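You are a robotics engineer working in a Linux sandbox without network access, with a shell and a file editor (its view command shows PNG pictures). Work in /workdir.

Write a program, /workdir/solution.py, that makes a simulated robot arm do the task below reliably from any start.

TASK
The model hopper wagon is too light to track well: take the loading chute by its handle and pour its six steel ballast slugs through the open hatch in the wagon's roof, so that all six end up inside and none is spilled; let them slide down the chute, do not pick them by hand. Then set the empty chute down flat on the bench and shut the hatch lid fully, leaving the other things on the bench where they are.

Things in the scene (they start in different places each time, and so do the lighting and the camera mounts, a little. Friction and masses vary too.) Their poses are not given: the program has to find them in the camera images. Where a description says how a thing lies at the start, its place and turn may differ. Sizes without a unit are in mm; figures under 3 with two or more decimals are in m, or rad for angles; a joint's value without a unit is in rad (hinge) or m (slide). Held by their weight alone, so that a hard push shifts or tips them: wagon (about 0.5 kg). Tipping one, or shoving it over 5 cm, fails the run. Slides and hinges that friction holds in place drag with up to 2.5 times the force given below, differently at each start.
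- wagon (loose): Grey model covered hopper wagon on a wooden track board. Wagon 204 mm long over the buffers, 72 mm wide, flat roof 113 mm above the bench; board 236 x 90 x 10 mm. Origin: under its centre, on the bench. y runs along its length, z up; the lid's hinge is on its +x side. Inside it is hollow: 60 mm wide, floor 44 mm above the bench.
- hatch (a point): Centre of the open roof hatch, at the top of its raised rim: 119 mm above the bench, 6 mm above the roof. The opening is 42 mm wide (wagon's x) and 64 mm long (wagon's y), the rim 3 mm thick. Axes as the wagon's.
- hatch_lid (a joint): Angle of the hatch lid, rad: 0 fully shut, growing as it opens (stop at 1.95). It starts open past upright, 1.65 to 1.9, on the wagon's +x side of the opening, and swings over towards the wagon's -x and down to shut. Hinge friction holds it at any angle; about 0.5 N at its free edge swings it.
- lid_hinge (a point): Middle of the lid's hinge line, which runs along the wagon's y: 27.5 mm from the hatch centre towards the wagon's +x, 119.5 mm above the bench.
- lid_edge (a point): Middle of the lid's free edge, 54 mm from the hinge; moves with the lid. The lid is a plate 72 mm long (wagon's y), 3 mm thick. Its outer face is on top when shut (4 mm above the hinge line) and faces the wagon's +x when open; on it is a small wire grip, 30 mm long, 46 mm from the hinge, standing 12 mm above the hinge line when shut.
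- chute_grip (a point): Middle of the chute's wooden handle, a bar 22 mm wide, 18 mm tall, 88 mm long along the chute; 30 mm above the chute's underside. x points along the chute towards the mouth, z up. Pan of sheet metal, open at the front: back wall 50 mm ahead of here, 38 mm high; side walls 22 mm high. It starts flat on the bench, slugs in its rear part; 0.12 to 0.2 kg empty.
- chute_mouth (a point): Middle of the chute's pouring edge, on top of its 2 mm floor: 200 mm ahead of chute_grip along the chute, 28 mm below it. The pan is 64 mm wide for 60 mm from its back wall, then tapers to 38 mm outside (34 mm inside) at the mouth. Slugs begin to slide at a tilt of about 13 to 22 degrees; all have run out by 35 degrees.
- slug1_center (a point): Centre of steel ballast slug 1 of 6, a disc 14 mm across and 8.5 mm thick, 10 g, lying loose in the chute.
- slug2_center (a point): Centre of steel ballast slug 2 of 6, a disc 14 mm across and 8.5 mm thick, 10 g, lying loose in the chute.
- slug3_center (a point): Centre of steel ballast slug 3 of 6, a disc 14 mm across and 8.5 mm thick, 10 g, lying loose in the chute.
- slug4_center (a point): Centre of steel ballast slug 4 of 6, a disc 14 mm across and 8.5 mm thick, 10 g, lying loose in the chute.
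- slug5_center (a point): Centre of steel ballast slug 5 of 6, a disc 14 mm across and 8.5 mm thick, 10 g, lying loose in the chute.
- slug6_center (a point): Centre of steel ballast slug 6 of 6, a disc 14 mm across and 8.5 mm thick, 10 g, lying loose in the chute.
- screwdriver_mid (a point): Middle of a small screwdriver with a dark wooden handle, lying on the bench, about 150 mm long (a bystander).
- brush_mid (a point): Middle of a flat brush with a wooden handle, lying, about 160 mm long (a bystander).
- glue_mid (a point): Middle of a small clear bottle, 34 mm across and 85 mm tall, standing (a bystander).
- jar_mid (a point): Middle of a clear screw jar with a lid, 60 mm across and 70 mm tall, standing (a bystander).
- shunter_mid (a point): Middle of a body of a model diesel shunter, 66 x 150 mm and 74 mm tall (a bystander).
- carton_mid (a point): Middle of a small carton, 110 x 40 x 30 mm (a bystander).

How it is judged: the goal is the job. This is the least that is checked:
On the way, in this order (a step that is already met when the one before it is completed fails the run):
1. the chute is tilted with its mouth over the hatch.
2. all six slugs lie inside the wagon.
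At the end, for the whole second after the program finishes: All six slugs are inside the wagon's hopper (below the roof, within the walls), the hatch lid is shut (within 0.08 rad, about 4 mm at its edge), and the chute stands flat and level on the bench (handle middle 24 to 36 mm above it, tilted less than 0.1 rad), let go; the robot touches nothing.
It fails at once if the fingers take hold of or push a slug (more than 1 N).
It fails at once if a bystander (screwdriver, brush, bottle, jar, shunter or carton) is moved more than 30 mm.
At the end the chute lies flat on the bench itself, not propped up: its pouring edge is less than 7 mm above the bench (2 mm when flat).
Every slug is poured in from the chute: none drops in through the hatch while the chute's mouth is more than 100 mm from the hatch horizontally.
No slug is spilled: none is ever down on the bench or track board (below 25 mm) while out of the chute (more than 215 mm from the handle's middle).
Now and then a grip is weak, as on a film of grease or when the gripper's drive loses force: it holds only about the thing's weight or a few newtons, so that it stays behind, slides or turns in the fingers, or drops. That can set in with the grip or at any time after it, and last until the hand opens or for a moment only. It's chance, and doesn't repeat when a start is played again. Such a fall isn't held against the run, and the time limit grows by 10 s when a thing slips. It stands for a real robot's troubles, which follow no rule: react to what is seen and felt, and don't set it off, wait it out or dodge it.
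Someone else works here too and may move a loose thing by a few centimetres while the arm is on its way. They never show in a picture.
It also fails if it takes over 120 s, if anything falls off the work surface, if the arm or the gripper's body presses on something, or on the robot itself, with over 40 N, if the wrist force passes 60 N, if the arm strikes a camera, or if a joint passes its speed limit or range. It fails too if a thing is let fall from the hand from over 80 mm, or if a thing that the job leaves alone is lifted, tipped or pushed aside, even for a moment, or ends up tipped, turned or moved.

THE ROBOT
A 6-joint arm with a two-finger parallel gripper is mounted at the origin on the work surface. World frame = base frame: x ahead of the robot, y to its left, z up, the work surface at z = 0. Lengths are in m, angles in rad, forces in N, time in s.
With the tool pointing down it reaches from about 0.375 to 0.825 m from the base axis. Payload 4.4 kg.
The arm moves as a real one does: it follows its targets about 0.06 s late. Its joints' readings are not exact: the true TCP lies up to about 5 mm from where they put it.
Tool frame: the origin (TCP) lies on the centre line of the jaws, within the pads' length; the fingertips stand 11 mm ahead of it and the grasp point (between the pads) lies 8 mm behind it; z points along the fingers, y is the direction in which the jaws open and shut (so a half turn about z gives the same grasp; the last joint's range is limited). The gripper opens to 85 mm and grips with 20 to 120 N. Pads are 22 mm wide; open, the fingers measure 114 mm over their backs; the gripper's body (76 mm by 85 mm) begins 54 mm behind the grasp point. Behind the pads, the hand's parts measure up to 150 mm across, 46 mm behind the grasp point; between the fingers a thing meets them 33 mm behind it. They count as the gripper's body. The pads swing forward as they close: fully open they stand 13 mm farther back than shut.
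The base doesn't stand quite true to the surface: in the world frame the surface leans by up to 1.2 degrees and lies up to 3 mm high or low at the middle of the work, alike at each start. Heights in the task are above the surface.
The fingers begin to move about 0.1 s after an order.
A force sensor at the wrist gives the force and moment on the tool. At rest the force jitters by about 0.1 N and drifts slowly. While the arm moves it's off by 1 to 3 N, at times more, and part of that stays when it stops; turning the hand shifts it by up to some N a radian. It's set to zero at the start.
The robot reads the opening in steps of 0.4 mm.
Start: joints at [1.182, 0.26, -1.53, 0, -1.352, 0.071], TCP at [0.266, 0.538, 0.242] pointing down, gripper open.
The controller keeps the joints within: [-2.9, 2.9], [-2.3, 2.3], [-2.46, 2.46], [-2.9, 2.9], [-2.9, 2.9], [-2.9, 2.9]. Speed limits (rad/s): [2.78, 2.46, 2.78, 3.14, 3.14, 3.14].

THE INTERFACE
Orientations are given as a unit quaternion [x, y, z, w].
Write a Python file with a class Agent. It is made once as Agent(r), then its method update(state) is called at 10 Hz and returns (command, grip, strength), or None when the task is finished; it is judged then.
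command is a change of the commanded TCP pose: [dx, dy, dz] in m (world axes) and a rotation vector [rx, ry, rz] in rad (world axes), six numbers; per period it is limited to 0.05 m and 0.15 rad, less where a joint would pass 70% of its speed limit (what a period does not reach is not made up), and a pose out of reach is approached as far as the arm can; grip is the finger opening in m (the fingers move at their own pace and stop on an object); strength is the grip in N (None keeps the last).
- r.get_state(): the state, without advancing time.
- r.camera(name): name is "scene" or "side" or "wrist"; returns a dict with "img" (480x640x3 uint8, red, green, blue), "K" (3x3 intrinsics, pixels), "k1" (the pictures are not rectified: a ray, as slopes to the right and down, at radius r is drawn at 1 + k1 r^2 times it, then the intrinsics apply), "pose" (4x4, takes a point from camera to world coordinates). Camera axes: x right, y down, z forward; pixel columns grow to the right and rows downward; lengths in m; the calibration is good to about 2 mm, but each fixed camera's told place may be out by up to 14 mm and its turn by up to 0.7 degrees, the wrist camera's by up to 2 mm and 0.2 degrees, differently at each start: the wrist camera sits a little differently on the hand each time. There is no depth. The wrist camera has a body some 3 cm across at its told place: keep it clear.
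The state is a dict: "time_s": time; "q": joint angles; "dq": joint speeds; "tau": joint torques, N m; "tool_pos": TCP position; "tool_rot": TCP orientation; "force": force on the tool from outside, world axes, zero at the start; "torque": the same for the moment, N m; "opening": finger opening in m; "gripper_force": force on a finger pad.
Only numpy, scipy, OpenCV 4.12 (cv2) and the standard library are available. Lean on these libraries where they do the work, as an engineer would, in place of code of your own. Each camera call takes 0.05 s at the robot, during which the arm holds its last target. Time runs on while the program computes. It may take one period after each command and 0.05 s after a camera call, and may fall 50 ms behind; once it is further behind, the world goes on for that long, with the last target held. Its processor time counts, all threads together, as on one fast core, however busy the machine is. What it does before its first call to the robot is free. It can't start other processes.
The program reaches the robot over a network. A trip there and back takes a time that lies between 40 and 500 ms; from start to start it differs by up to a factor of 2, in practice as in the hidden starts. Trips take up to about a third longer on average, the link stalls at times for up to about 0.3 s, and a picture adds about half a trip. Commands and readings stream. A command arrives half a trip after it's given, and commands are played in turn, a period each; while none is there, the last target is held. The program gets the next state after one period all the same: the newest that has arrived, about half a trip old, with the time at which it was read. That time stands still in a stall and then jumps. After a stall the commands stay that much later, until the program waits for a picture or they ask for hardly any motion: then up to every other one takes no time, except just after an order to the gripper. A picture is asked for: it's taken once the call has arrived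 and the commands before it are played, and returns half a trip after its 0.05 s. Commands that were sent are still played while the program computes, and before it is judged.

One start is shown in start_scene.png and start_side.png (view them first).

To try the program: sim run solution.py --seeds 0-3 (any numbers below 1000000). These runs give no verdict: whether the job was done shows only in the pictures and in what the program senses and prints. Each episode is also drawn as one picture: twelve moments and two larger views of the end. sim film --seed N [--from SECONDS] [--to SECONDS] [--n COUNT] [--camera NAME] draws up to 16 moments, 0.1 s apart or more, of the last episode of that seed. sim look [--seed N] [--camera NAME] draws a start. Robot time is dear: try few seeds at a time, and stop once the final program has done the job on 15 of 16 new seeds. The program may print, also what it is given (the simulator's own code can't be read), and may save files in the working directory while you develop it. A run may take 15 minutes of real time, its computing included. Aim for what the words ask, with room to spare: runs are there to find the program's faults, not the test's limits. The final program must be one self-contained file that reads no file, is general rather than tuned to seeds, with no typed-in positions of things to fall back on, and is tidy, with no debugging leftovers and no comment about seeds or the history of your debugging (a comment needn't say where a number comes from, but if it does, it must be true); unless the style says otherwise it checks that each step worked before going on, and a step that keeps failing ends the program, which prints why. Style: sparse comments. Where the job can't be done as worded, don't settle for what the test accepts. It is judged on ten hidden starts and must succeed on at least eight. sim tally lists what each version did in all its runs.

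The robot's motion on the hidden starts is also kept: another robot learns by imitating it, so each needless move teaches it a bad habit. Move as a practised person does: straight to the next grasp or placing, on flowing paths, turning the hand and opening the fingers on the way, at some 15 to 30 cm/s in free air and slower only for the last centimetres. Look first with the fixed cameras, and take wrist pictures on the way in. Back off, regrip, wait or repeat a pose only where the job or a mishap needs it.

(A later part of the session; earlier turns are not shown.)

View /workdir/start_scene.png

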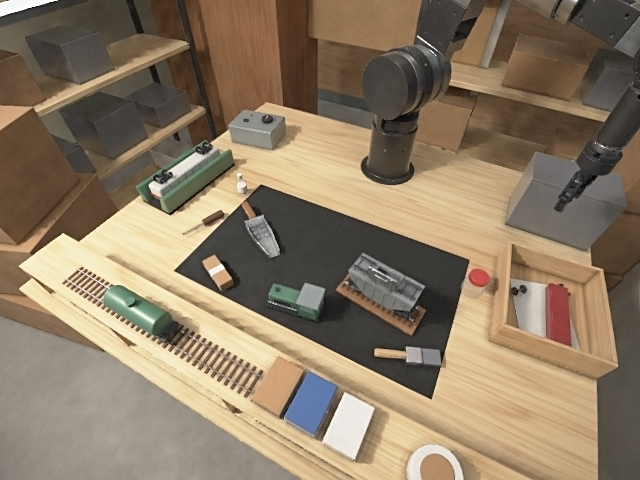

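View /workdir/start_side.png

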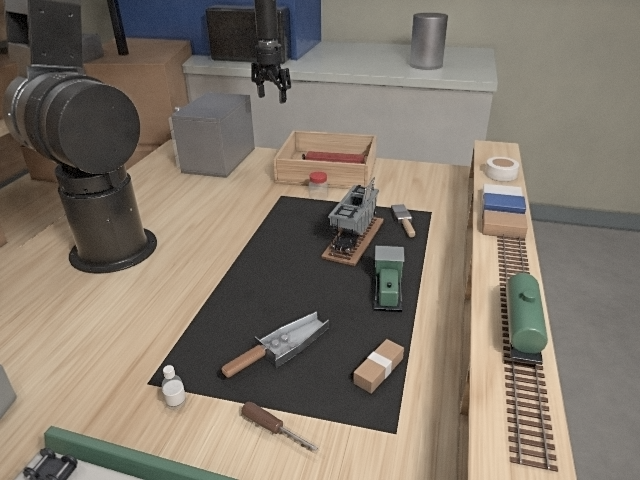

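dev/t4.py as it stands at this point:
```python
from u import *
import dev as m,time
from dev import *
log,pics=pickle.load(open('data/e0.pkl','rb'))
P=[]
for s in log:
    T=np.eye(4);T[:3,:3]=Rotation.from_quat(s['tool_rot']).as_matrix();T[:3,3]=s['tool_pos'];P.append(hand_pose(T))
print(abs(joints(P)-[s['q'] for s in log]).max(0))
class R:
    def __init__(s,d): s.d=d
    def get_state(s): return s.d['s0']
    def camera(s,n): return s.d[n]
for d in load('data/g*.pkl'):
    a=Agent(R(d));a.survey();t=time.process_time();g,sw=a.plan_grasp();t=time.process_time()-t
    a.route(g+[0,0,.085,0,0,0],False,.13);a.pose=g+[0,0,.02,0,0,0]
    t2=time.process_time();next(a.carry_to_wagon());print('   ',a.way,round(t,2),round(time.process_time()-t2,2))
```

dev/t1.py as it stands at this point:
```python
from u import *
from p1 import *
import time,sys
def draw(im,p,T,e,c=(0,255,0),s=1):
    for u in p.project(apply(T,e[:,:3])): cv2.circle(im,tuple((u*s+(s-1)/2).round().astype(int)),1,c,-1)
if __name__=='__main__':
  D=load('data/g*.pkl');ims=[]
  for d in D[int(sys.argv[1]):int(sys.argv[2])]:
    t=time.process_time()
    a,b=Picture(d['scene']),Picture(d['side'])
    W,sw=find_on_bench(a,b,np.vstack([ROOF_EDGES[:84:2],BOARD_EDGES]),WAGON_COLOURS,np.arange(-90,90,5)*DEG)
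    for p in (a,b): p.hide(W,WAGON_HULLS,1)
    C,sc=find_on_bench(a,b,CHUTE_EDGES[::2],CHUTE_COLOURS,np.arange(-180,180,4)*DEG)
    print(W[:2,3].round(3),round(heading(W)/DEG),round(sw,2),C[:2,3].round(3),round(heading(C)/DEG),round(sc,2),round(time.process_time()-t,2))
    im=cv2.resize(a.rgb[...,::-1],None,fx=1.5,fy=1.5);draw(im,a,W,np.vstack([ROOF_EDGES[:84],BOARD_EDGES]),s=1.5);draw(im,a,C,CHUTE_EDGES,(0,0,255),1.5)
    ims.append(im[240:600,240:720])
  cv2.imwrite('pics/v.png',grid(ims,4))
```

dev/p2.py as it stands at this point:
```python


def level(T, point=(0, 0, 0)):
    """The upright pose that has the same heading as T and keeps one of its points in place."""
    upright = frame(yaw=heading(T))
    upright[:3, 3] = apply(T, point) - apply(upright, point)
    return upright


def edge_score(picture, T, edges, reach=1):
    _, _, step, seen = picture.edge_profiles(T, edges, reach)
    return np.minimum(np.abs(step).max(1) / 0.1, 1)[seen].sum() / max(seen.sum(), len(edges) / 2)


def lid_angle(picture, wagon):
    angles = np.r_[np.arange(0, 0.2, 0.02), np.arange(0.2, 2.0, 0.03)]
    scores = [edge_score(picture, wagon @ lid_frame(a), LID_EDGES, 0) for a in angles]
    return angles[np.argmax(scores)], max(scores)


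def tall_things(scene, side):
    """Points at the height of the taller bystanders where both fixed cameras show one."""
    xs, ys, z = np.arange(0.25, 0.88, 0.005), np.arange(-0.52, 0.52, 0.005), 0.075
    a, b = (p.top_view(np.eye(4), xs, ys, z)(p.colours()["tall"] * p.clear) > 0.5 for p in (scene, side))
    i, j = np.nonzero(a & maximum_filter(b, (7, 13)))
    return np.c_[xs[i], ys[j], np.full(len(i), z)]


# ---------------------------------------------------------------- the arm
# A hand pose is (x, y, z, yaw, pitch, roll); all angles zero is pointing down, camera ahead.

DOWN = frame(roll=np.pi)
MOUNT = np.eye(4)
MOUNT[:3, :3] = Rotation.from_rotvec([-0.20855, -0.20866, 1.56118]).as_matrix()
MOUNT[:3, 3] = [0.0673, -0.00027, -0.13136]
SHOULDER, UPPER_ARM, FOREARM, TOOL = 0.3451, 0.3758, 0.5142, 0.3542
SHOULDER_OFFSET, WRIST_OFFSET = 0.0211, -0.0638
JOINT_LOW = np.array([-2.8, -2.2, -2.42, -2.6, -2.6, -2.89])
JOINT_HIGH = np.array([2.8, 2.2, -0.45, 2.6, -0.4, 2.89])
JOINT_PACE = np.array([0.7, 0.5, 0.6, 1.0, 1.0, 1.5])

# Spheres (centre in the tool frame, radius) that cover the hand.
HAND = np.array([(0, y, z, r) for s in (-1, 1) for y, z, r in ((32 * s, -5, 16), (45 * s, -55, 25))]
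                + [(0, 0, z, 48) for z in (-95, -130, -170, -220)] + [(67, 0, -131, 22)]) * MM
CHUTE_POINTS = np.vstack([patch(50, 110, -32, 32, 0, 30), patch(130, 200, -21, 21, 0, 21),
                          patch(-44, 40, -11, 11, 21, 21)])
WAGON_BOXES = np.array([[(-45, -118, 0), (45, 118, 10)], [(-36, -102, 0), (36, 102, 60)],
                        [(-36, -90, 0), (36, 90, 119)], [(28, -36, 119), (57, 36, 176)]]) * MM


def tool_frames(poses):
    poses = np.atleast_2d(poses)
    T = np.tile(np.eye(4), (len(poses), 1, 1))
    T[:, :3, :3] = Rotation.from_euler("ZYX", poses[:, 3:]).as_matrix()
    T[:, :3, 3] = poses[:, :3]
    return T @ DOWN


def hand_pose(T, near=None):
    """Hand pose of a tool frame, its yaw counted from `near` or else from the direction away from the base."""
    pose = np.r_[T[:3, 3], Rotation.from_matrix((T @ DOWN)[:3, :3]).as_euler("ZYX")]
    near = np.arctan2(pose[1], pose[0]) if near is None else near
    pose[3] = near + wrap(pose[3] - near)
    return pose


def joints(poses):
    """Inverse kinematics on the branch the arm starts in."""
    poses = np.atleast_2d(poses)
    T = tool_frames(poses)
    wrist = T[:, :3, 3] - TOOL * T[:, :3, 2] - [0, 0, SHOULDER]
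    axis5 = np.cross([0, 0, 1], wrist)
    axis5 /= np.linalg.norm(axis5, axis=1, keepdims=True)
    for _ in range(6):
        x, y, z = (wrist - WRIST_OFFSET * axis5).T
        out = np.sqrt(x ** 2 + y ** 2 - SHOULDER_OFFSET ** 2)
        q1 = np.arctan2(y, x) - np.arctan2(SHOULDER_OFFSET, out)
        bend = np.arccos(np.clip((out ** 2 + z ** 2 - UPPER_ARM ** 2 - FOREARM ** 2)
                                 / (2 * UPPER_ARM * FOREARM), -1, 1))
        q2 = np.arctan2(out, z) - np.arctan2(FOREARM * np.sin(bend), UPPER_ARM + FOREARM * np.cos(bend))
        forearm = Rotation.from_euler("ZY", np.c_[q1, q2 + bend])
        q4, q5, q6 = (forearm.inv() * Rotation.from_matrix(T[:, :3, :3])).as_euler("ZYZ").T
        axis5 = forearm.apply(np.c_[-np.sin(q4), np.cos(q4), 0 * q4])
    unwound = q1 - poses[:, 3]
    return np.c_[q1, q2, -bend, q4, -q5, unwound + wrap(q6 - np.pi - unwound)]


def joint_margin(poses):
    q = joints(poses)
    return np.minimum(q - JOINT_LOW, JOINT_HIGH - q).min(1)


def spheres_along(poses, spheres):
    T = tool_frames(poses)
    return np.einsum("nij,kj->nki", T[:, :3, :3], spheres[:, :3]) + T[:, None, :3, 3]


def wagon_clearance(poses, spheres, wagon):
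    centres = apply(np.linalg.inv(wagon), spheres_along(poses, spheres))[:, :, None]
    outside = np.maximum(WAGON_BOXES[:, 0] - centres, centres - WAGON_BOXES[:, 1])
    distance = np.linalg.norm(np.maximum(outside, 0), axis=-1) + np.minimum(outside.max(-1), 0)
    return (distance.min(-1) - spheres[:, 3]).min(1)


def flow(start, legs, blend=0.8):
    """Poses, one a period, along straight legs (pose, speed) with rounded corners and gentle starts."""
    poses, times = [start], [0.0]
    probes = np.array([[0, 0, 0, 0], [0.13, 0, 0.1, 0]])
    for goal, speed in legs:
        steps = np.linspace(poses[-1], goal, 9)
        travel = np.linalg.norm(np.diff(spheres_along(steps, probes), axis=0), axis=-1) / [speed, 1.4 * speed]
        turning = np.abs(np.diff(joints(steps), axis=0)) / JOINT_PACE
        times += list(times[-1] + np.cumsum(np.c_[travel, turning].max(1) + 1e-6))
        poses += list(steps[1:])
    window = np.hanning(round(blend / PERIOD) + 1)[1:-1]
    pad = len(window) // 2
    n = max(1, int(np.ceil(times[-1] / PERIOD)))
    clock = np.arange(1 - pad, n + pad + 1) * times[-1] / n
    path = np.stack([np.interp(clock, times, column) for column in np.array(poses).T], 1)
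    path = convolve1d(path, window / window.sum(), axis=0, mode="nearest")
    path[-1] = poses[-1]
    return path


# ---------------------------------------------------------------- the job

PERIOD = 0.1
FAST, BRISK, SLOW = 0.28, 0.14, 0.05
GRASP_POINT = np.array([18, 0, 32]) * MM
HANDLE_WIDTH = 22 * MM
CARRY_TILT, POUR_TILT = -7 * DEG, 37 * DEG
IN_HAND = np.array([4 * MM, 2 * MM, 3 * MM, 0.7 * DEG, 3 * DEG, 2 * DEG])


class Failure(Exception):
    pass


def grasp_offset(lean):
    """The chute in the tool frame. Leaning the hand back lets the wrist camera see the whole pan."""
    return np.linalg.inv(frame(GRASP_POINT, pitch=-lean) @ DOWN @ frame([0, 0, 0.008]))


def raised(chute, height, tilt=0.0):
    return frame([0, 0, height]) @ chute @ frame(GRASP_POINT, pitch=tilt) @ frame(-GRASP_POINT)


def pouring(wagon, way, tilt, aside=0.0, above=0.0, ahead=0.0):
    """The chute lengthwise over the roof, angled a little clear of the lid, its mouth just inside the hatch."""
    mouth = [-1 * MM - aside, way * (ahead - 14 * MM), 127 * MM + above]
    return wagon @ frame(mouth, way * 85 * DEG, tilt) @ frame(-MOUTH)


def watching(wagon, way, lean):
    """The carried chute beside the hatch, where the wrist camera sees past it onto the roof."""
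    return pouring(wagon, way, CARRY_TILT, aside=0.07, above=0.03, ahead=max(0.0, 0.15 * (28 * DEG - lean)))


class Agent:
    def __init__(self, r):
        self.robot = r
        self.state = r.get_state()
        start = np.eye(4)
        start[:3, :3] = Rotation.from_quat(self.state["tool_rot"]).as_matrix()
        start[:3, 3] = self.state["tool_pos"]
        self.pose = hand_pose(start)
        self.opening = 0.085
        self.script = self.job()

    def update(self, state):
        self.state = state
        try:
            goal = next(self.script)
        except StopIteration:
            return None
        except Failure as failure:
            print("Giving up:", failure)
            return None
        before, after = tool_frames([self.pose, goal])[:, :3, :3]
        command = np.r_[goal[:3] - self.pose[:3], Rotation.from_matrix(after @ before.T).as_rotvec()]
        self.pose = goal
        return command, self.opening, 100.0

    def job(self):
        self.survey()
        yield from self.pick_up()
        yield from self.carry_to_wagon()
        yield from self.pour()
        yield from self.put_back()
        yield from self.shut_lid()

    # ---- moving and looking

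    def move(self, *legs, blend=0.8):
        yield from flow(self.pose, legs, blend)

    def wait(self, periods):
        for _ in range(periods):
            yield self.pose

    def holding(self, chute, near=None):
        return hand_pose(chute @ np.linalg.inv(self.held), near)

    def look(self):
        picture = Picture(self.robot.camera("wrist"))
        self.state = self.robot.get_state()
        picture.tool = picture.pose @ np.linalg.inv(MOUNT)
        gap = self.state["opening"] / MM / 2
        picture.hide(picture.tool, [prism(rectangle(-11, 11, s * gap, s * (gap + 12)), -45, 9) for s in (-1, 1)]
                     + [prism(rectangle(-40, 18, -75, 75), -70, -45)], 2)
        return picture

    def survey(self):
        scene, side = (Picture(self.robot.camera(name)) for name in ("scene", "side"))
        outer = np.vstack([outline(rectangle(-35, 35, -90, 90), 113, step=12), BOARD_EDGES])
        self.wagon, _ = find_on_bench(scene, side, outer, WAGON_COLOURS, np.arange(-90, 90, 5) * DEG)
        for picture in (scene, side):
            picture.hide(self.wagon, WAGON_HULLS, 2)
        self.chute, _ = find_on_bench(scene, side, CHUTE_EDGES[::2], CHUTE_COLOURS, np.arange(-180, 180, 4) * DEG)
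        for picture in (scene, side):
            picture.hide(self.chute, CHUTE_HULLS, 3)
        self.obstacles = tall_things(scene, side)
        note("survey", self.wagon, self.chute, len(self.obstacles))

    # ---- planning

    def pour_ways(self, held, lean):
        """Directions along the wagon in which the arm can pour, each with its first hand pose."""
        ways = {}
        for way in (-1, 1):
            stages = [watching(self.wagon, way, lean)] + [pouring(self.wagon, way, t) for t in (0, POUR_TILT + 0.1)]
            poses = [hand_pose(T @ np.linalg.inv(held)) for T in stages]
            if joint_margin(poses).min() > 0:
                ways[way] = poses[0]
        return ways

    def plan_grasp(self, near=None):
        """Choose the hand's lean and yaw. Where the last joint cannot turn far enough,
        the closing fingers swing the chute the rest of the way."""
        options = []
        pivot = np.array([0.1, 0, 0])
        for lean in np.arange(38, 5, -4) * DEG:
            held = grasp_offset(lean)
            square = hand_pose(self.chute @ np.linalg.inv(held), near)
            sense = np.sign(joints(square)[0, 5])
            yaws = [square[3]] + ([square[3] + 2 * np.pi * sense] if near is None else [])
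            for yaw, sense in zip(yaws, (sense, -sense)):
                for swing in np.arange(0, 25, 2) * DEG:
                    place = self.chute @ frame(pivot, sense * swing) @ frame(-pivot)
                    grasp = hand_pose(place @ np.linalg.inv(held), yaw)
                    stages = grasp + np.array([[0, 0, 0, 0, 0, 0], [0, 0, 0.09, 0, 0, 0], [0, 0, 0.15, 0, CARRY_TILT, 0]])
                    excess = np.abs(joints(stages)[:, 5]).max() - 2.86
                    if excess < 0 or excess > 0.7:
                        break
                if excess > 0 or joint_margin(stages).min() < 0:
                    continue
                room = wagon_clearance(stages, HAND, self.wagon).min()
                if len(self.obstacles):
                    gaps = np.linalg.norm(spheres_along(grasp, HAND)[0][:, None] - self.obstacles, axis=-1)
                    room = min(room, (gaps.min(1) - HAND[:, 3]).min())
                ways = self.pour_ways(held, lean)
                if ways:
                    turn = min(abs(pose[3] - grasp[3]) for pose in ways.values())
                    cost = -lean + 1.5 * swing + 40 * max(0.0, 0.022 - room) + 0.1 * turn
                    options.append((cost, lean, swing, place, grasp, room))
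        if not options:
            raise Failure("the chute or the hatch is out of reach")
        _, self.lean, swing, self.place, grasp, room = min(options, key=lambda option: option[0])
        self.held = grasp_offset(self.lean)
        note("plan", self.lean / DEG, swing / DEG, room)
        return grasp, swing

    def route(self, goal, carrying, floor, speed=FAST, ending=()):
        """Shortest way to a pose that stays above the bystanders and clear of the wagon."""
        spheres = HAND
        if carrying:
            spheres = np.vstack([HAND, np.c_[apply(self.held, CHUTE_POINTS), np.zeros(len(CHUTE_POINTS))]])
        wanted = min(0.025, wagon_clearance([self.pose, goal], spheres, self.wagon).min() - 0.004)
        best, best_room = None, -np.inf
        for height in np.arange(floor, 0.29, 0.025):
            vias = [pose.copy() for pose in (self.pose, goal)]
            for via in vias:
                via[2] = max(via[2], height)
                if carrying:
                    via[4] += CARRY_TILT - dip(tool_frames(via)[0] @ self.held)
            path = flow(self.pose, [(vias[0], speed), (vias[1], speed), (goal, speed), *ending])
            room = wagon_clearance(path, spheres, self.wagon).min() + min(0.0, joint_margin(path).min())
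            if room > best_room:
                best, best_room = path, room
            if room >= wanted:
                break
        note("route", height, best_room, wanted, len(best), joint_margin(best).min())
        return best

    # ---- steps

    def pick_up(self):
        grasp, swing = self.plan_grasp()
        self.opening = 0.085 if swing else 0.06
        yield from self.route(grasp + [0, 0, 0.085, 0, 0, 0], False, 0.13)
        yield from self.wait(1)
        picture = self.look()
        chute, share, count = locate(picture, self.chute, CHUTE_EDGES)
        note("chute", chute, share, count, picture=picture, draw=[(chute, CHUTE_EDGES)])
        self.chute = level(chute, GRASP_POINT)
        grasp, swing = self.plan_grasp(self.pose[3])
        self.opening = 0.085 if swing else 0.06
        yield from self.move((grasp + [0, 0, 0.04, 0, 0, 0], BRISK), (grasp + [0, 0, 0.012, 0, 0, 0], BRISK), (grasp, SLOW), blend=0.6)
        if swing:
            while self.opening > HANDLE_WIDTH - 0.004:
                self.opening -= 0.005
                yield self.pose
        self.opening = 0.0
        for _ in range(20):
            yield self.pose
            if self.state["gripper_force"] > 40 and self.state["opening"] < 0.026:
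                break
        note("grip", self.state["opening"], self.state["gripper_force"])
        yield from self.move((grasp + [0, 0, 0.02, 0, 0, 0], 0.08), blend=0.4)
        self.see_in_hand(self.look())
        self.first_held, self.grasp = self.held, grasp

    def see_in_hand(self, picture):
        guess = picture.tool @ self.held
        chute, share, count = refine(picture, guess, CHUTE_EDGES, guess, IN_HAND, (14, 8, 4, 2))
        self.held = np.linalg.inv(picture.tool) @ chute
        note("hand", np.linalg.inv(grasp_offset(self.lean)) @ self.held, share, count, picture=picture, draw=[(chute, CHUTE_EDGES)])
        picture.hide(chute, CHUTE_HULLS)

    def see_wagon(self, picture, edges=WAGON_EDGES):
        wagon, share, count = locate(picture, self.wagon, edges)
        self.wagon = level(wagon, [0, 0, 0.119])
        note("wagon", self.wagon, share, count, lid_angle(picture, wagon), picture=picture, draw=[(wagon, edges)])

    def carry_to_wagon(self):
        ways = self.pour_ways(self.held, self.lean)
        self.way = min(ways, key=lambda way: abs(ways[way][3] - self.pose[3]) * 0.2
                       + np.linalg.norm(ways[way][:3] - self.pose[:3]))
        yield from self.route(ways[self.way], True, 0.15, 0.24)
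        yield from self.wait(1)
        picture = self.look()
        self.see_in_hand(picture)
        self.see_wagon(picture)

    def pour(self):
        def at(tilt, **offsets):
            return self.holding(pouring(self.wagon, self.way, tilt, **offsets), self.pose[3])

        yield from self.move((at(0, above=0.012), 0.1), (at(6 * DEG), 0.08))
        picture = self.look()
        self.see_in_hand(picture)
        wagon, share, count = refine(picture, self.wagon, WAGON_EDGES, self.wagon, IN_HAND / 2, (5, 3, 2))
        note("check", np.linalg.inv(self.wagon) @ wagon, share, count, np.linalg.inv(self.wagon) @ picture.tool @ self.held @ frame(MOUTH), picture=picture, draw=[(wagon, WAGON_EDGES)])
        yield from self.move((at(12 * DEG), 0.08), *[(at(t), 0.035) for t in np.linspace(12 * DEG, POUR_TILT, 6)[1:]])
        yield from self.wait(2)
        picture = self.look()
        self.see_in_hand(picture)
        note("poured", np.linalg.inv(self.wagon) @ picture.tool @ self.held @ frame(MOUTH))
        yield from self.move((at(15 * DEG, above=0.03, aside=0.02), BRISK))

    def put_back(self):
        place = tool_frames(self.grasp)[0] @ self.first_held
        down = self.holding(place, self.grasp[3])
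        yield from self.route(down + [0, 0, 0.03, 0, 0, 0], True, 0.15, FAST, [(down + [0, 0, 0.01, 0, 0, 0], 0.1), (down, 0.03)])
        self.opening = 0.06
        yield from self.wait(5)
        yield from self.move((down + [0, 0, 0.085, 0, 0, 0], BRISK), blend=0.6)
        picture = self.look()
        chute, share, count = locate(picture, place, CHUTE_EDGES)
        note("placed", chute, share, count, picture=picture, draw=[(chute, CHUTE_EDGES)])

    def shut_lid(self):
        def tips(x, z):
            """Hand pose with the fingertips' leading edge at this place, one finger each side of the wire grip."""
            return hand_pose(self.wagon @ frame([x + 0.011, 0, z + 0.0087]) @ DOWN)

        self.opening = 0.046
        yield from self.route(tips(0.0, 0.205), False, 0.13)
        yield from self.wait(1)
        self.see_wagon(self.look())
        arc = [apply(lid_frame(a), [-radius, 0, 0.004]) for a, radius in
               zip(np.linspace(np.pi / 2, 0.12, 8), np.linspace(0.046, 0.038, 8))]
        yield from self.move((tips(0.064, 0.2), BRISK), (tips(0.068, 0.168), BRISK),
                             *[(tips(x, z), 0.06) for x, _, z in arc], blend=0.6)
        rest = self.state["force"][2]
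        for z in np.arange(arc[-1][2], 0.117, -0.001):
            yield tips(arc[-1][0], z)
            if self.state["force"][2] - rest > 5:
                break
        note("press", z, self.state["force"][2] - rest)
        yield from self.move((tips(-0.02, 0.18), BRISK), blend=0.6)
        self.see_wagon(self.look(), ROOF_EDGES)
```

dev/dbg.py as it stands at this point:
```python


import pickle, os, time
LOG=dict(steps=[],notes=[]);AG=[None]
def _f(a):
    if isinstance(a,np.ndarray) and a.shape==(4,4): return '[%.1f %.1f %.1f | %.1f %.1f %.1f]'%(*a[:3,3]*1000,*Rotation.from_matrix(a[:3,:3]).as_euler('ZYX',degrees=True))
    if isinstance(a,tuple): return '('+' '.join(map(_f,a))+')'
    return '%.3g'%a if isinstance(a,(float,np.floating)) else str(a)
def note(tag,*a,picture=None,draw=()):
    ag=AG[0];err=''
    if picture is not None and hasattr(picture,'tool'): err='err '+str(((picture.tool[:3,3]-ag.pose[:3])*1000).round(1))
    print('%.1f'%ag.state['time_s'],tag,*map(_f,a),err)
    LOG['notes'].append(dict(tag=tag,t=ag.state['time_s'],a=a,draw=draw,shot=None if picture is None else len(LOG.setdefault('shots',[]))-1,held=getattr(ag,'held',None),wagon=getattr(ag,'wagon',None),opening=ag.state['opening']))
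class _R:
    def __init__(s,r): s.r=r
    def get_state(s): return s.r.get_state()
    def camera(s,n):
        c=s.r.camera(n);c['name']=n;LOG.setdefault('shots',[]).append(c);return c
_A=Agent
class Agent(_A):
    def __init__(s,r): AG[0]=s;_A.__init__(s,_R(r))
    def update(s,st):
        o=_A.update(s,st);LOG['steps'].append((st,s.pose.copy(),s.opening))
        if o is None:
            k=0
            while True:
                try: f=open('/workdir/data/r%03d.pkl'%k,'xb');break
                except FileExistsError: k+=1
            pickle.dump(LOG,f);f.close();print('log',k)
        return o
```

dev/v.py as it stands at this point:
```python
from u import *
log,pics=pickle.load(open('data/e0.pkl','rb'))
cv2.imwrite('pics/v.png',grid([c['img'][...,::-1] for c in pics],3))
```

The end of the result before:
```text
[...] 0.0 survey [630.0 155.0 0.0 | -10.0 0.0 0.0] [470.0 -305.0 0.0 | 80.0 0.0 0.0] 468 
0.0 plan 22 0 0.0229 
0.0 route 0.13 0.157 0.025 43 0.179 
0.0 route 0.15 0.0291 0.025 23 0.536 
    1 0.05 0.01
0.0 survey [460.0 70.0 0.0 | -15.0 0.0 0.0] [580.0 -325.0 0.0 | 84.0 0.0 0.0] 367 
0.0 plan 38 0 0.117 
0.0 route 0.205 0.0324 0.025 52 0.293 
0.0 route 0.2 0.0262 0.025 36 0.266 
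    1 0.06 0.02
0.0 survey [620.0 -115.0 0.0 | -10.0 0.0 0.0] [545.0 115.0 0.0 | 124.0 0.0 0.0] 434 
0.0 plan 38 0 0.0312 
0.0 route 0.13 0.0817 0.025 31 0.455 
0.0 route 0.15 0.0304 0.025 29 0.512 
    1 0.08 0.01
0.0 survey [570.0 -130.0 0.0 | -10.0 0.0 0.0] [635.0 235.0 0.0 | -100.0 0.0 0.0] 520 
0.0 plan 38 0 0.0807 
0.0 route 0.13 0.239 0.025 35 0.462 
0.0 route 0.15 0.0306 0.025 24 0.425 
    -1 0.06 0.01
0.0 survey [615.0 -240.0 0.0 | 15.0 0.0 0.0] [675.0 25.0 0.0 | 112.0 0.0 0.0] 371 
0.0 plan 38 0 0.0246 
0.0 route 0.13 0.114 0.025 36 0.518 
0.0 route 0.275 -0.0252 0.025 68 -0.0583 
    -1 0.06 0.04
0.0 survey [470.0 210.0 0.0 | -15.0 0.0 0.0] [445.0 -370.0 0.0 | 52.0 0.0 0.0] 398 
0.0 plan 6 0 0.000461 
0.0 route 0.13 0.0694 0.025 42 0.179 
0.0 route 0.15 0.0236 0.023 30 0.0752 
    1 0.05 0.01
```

```bash
cd /workdir; python3 - <<'E'
s=open('dev/p2.py').read()
s=s.replace("steps = np.linspace(poses[-1], goal, 9)","steps = sweep(poses[-1], goal)")
s=s.replace('''def flow(start, legs, blend=0.8):
    """Poses, one a period, along straight legs''','''def sweep(a, b):
    """Poses from a to b; a long way bends round the base as the arm does."""
    poses = np.linspace(a, b, 9)
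    poses[:, :2] *= (np.linspace(np.hypot(*a[:2]), np.hypot(*b[:2]), 9) / np.hypot(*poses[:, :2].T))[:, None]
    return poses


def flow(start, legs, blend=0.8):
    """Poses, one a period, along legs''')
s=s.replace("pivot = np.array([0.1, 0, 0])","pivot = np.array([0.08, 0, 0])")
s=s.replace("np.arange(0, 25, 2) * DEG","np.arange(0, 21, 2) * DEG").replace("- 2.86\n","- 2.875\n").replace("excess > 0.7","excess > 0.4").replace("1.5 * swing","4 * swing")
s=s.replace("ways = self.pour_ways(held, lean)","ways = self.pour_ways(held, lean, stages[-1])").replace("self.pour_ways(self.held, self.lean)","self.pour_ways(self.held, self.lean, self.pose + [0, 0, 0.13, 0, CARRY_TILT, 0])")
s=s.replace("def pour_ways(self, held, lean):","def pour_ways(self, held, lean, start):")
s=s.replace("if joint_margin(poses).min() > 0:","if joint_margin(np.vstack([sweep(start, poses[0]), poses])).min() > -slack:").replace("lean, start):","lean, start, slack=0.0):").replace("CARRY_TILT, 0])\n        self.way","CARRY_TILT, 0], 0.02)\n        self.way")
open('dev/p2.py','w').write(s)
E
cat dev/p1.py dev/p2.py dev/dbg.py > dev/dev.py; python3 dev/t4.py | grep -v survey | paste - - - -; sim run dev/dev.py --seeds 6
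```

```text
[8.03416876e-06 1.34543109e-04 2.25816846e-04 5.97242953e-06	 8.86663122e-05 1.15632185e-04]	0.0 plan 26 20 0.0925 	0.0 route 0.205 0.0337 0.025 43 0.0337 
0.0 route 0.15 0.0262 0.025 36 0.0224 	    1 0.21 0.01	0.0 plan 18 0 0.153 	0.0 route 0.13 0.0832 0.025 32 0.108 
0.0 route 0.2 0.0291 0.025 30 0.055 	    1 0.04 0.02	0.0 plan 34 0 0.115 	0.0 route 0.13 0.216 0.025 34 0.302 
0.0 route 0.15 0.0294 0.025 37 0.171 	    -1 0.05 0.01	0.0 plan 38 0 0.00703 	0.0 route 0.13 0.0259 0.0219 34 0.349 
0.0 route 0.225 0.0119 0.00787 33 0.183 	    1 0.06 0.02	0.0 plan 14 0 0.0229 	0.0 route 0.205 0.0261 0.025 39 0.787 
0.0 route 0.225 0.0284 0.0244 32 0.426 	    -1 0.06 0.02	0.0 plan 6 0 0.0193 	0.0 route 0.13 0.437 0.025 23 0.763 
0.0 route 0.15 0.0247 0.023 30 0.574 	    -1 0.06 0.01	0.0 plan 38 0 0.0539 	0.0 route 0.205 0.0351 0.025 41 0.456 
0.0 route 0.15 0.0298 0.025 31 0.411 	    1 0.06 0.01	0.0 plan 38 0 0.0603 	0.0 route 0.13 0.111 0.025 24 0.389 
0.0 route 0.225 0.0268 0.025 38 0.414 	    1 0.06 0.03	0.0 plan 38 0 0.171 	0.0 route 0.13 0.0849 0.025 34 0.0592 
0.0 route 0.175 0.0331 0.025 35 0.0458 	    -1 0.06 0.02	0.0 plan 26 20 0.063 	0.0 route 0.13 0.332 0.025 28 0.0338 
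0.0 route 0.15 0.031 0.025 33 0.0212 	    -1 0.2 0.01	0.0 plan 22 0 0.0229 	0.0 route 0.13 0.0466 0.025 41 0.643 
0.0 route 0.15 0.029 0.025 23 0.536 	    1 0.06 0.01	0.0 plan 38 0 0.117 	0.0 route 0.13 0.0464 0.025 43 0.584 
0.0 route 0.2 0.0257 0.025 36 0.266 	    1 0.06 0.02	0.0 plan 38 0 0.0312 	0.0 route 0.13 0.0817 0.025 28 0.563 
0.0 route 0.175 0.0304 0.025 31 0.512 	    1 0.06 0.01	0.0 plan 38 0 0.0807 	0.0 route 0.13 0.239 0.025 33 0.462 
0.0 route 0.15 0.0306 0.025 24 0.425 	    -1 0.06 0.01	0.0 plan 14 0 0.0199 	0.0 route 0.13 0.139 0.025 31 0.792 
0.0 route 0.225 0.0284 0.0244 37 0.31 	    1 0.06 0.03	0.0 plan 6 0 0.000461 	0.0 route 0.18 0.0257 0.025 46 0.704 
0.0 route 0.225 0.027 0.023 37 0.0752 	    1 0.06 0.03		
seed 6: stopped at 33.98 s: the force at the wrist passed 60 N (33.98 s, 1.46 s of it while the program computed)
  peaks (forces smoothed over 0.04 s; joint_speed as a share of its limit): {'wrist_N': 60.02, 'joint_speed': 0.49}
  printed:
    0.0 survey [570.0 245.0 0.0 | -5.0 0.0 0.0] [680.0 -140.0 0.0 | 100.0 0.0 0.0] 305 
    0.0 plan 38 0 0.0539 
    0.0 route 0.205 0.0351 0.025 41 0.456 
    6.4 chute [671.3 -146.4 3.9 | 98.1 1.1 0.0] 0.875 63 err [0.1 0.3 0.8]
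    6.4 plan 38 0 0.0615 
    8.5 grip 0.0203 97.7 
    9.5 hand [-0.5 -1.5 0.1 | 0.1 1.3 -0.1] 0.917 66 err [ 3.4 -1.4  3.2]
    9.5 route 0.15 0.0298 0.025 30 0.425 
    13.1 hand [-0.3 -1.8 -0.3 | 0.2 1.3 -0.2] 0.778 56 err [ 0.8 -0.4  2.6]
    13.1 wagon [563.4 241.2 -4.5 | -3.9 0.0 0.0] 0.664 77 (0 0.572) err [ 0.8 -0.4  2.6]
    15.1 hand [-0.2 -1.8 -0.5 | 0.2 1.2 -0.3] 0.819 59 err [1.8 0.6 2.5]
    15.1 check [0.0 -0.0 0.0 | 0.0 0.0 0.0] 0 0 [0.7 -13.1 129.8 | 85.1 5.9 -0.3] err [1.8 0.6 2.5]
    18.8 hand [-0.5 -1.5 -0.6 | 0.0 2.1 -0.2] 0.833 60 err [0.2 0.2 0.7]
    18.8 poured [-0.6 -16.0 125.4 | 84.7 37.8 -0.1] 
    19.9 route 0.15 0.0273 0.0241 36 0.446 
    25.5 placed [672.0 -146.9 4.1 | 98.3 1.1 -0.1] 0.889 64 err [-1.7  0.3 -1.3]
    25.5 route 0.205 0.0259 0.025 33 0.493 
    29.5 wagon [565.0 238.3 -1.9 | -4.4 0.0 0.0] 0.712 116 (1.64 0.856) err [1.4 1.3 6.8]
    33.6 press 0.117 19.4 
seed 6 drawn, picture: /workdir/pics/film_18_6.png
1 run
```

View /workdir/pics/film_18_6.png

```bash
cd /workdir; sim film --seed 6 --from 30 --to 34 --n 16 --camera wrist; ls data
```

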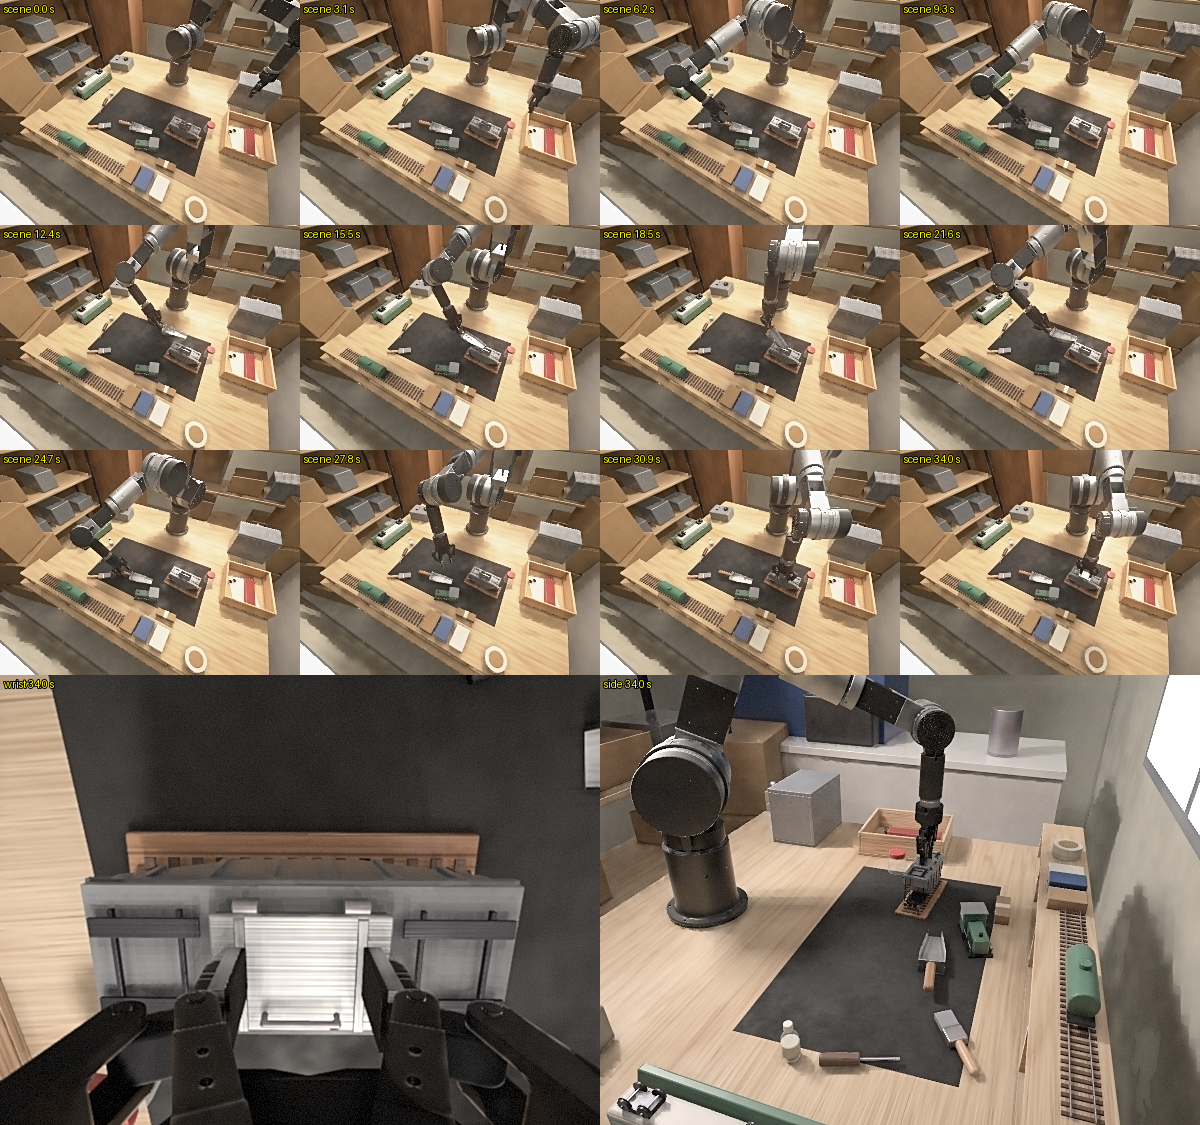

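```text
picture: /workdir/pics/part_0_6.png
e0.pkl
g00.pkl
g01.pkl
g02.pkl
g03.pkl
g04.pkl
g05.pkl
g06.pkl
g07.pkl
g08.pkl
g09.pkl
g10.pkl
g11.pkl
g12.pkl
g13.pkl
g14.pkl
g15.pkl
```

```bash
cd /workdir; python3 - <<'E'
s=open('dev/p2.py').read()
s=s.replace("0.117, -0.001)","0.117, -0.0003)").replace("rest > 5","rest > 3")
open('dev/p2.py','w').write(s)
s=open('dev/dbg.py').read()
s=s.replace("    LOG['notes'].append(dict(","    put('notes',dict(").replace("len(LOG.setdefault('shots',[]))-1","N[0]-1").replace("LOG.setdefault('shots',[]).append(c)","put('shots',c);N[0]+=1")
s=s[:s.index("class Agent(_A)")]+'''N=[0];_k=0
while True:
    try: F=open('/workdir/data/r%03d.pkl'%_k,'xb');break
    except FileExistsError: _k+=1
def put(k,v): pickle.dump((k,v),F);F.flush()
class Agent(_A):
    def __init__(s,r): AG[0]=s;print('log',_k);_A.__init__(s,_R(r))
    def update(s,st):
        o=_A.update(s,st);put('steps',(st,s.pose.copy(),s.opening))
        return o
'''
open('dev/dbg.py','w').write(s)
E
cat >> dev/u.py <<'E'
def run(k):
    L=dict(steps=[],notes=[],shots=[]);f=open('data/r%03d.pkl'%k,'rb')
    while True:
        try: a,b=pickle.load(f)
        except Exception: return L
        L[a].append(b)
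E
cat > dev/show.py <<'E'
from t1 import *
ims=[]
for k in map(int,sys.argv[1:]):
  L=run(k);cur={}
  for n in L['notes']:
    if n['shot'] is not None:
        p=Picture(L['shots'][n['shot']]);im=cur.setdefault(n['shot'],p.rgb[...,::-1].copy())
        for T,E in n['draw']: draw(im,p,T,E)
        cv2.putText(im,'r%d %.1f'%(k,n['t']),(5,470),0,.7,(0,255,255),2)
  ims+=list(cur.values())
cv2.imwrite('pics/v.png',grid(ims,3))
E
cat > dev/b.sh <<'E'
cat dev/p1.py dev/p2.py > dev/lib.py; echo "def note(*a,**k): pass" >> dev/lib.py; cat dev/p1.py dev/p2.py dev/dbg.py > dev/dev.py
E
sh dev/b.sh; sim run dev/dev.py --seeds 0; python3 dev/show.py 0
```

View /workdir/pics/v.png

```text
seed 0: ran (41.88 s, 2.09 s of it while the program computed)
  peaks (forces smoothed over 0.04 s; joint_speed as a share of its limit): {'wrist_N': 51.16, 'joint_speed': 0.48}
  printed:
    log 0
    0.0 survey [520.0 50.0 0.0 | -15.0 0.0 0.0] [650.0 -205.0 0.0 | 164.0 0.0 0.0] 454 
    0.0 plan 26 20 0.0925 
    0.0 route 0.205 0.0337 0.025 43 0.0337 
    6.9 chute [663.8 -207.4 3.0 | 164.8 1.3 -0.1] 0.893 67 err [-0.4  0.9  0.3]
    6.9 plan 22 20 0.0825 
    10.0 grip 0.0211 51.9 
    10.8 hand [-1.9 -1.2 -2.7 | -0.1 3.6 0.0] 0.9 45 err [0.2 0.1 0.7]
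    10.8 route 0.175 0.0291 0.025 42 0.0196 
    15.5 hand [-2.2 -1.7 -2.2 | 0.3 4.2 0.2] 0.84 42 err [0.6 0.1 1.7]
    15.5 wagon [527.7 47.9 -4.6 | -16.5 0.0 0.0] 0.819 77 (0.02 0.784) err [0.6 0.1 1.7]
    17.5 hand [-2.3 -1.4 -1.7 | 0.1 4.1 0.1] 0.792 38 err [1.7 0.5 1.3]
    17.5 check [0.0 0.0 0.0 | -0.0 0.0 0.0] 0 0 [0.7 -13.1 129.3 | 84.9 5.8 -0.1] err [1.7 0.5 1.3]
    21.3 hand [-2.6 -1.4 -2.0 | 0.0 4.9 0.2] 0.82 41 err [0.  0.2 0.3]
    21.3 poured [-1.2 -15.9 124.9 | 85.0 37.8 0.1] 
    22.5 route 0.15 0.0275 0.0241 49 0.0153 
    29.5 placed [651.3 -231.7 1.9 | 144.7 1.1 0.2] 0.915 75 err [ 1.7 -0.3  3.9]
    29.5 route 0.205 0.0256 0.025 36 0.0289 
    33.8 wagon [527.7 46.2 -2.1 | -17.0 0.0 0.0] 0.693 113 (1.64 0.822) err [ 1.5 -0.2  4.7]
    39.1 press 0.121 11.2 
    40.4 wagon [527.9 46.4 -1.8 | -17.0 0.0 0.0] 0.783 101 (0 0.732) err [0.8 0.6 1.8]
seed 0 drawn, picture: /workdir/pics/film_19_0.png
1 run
```

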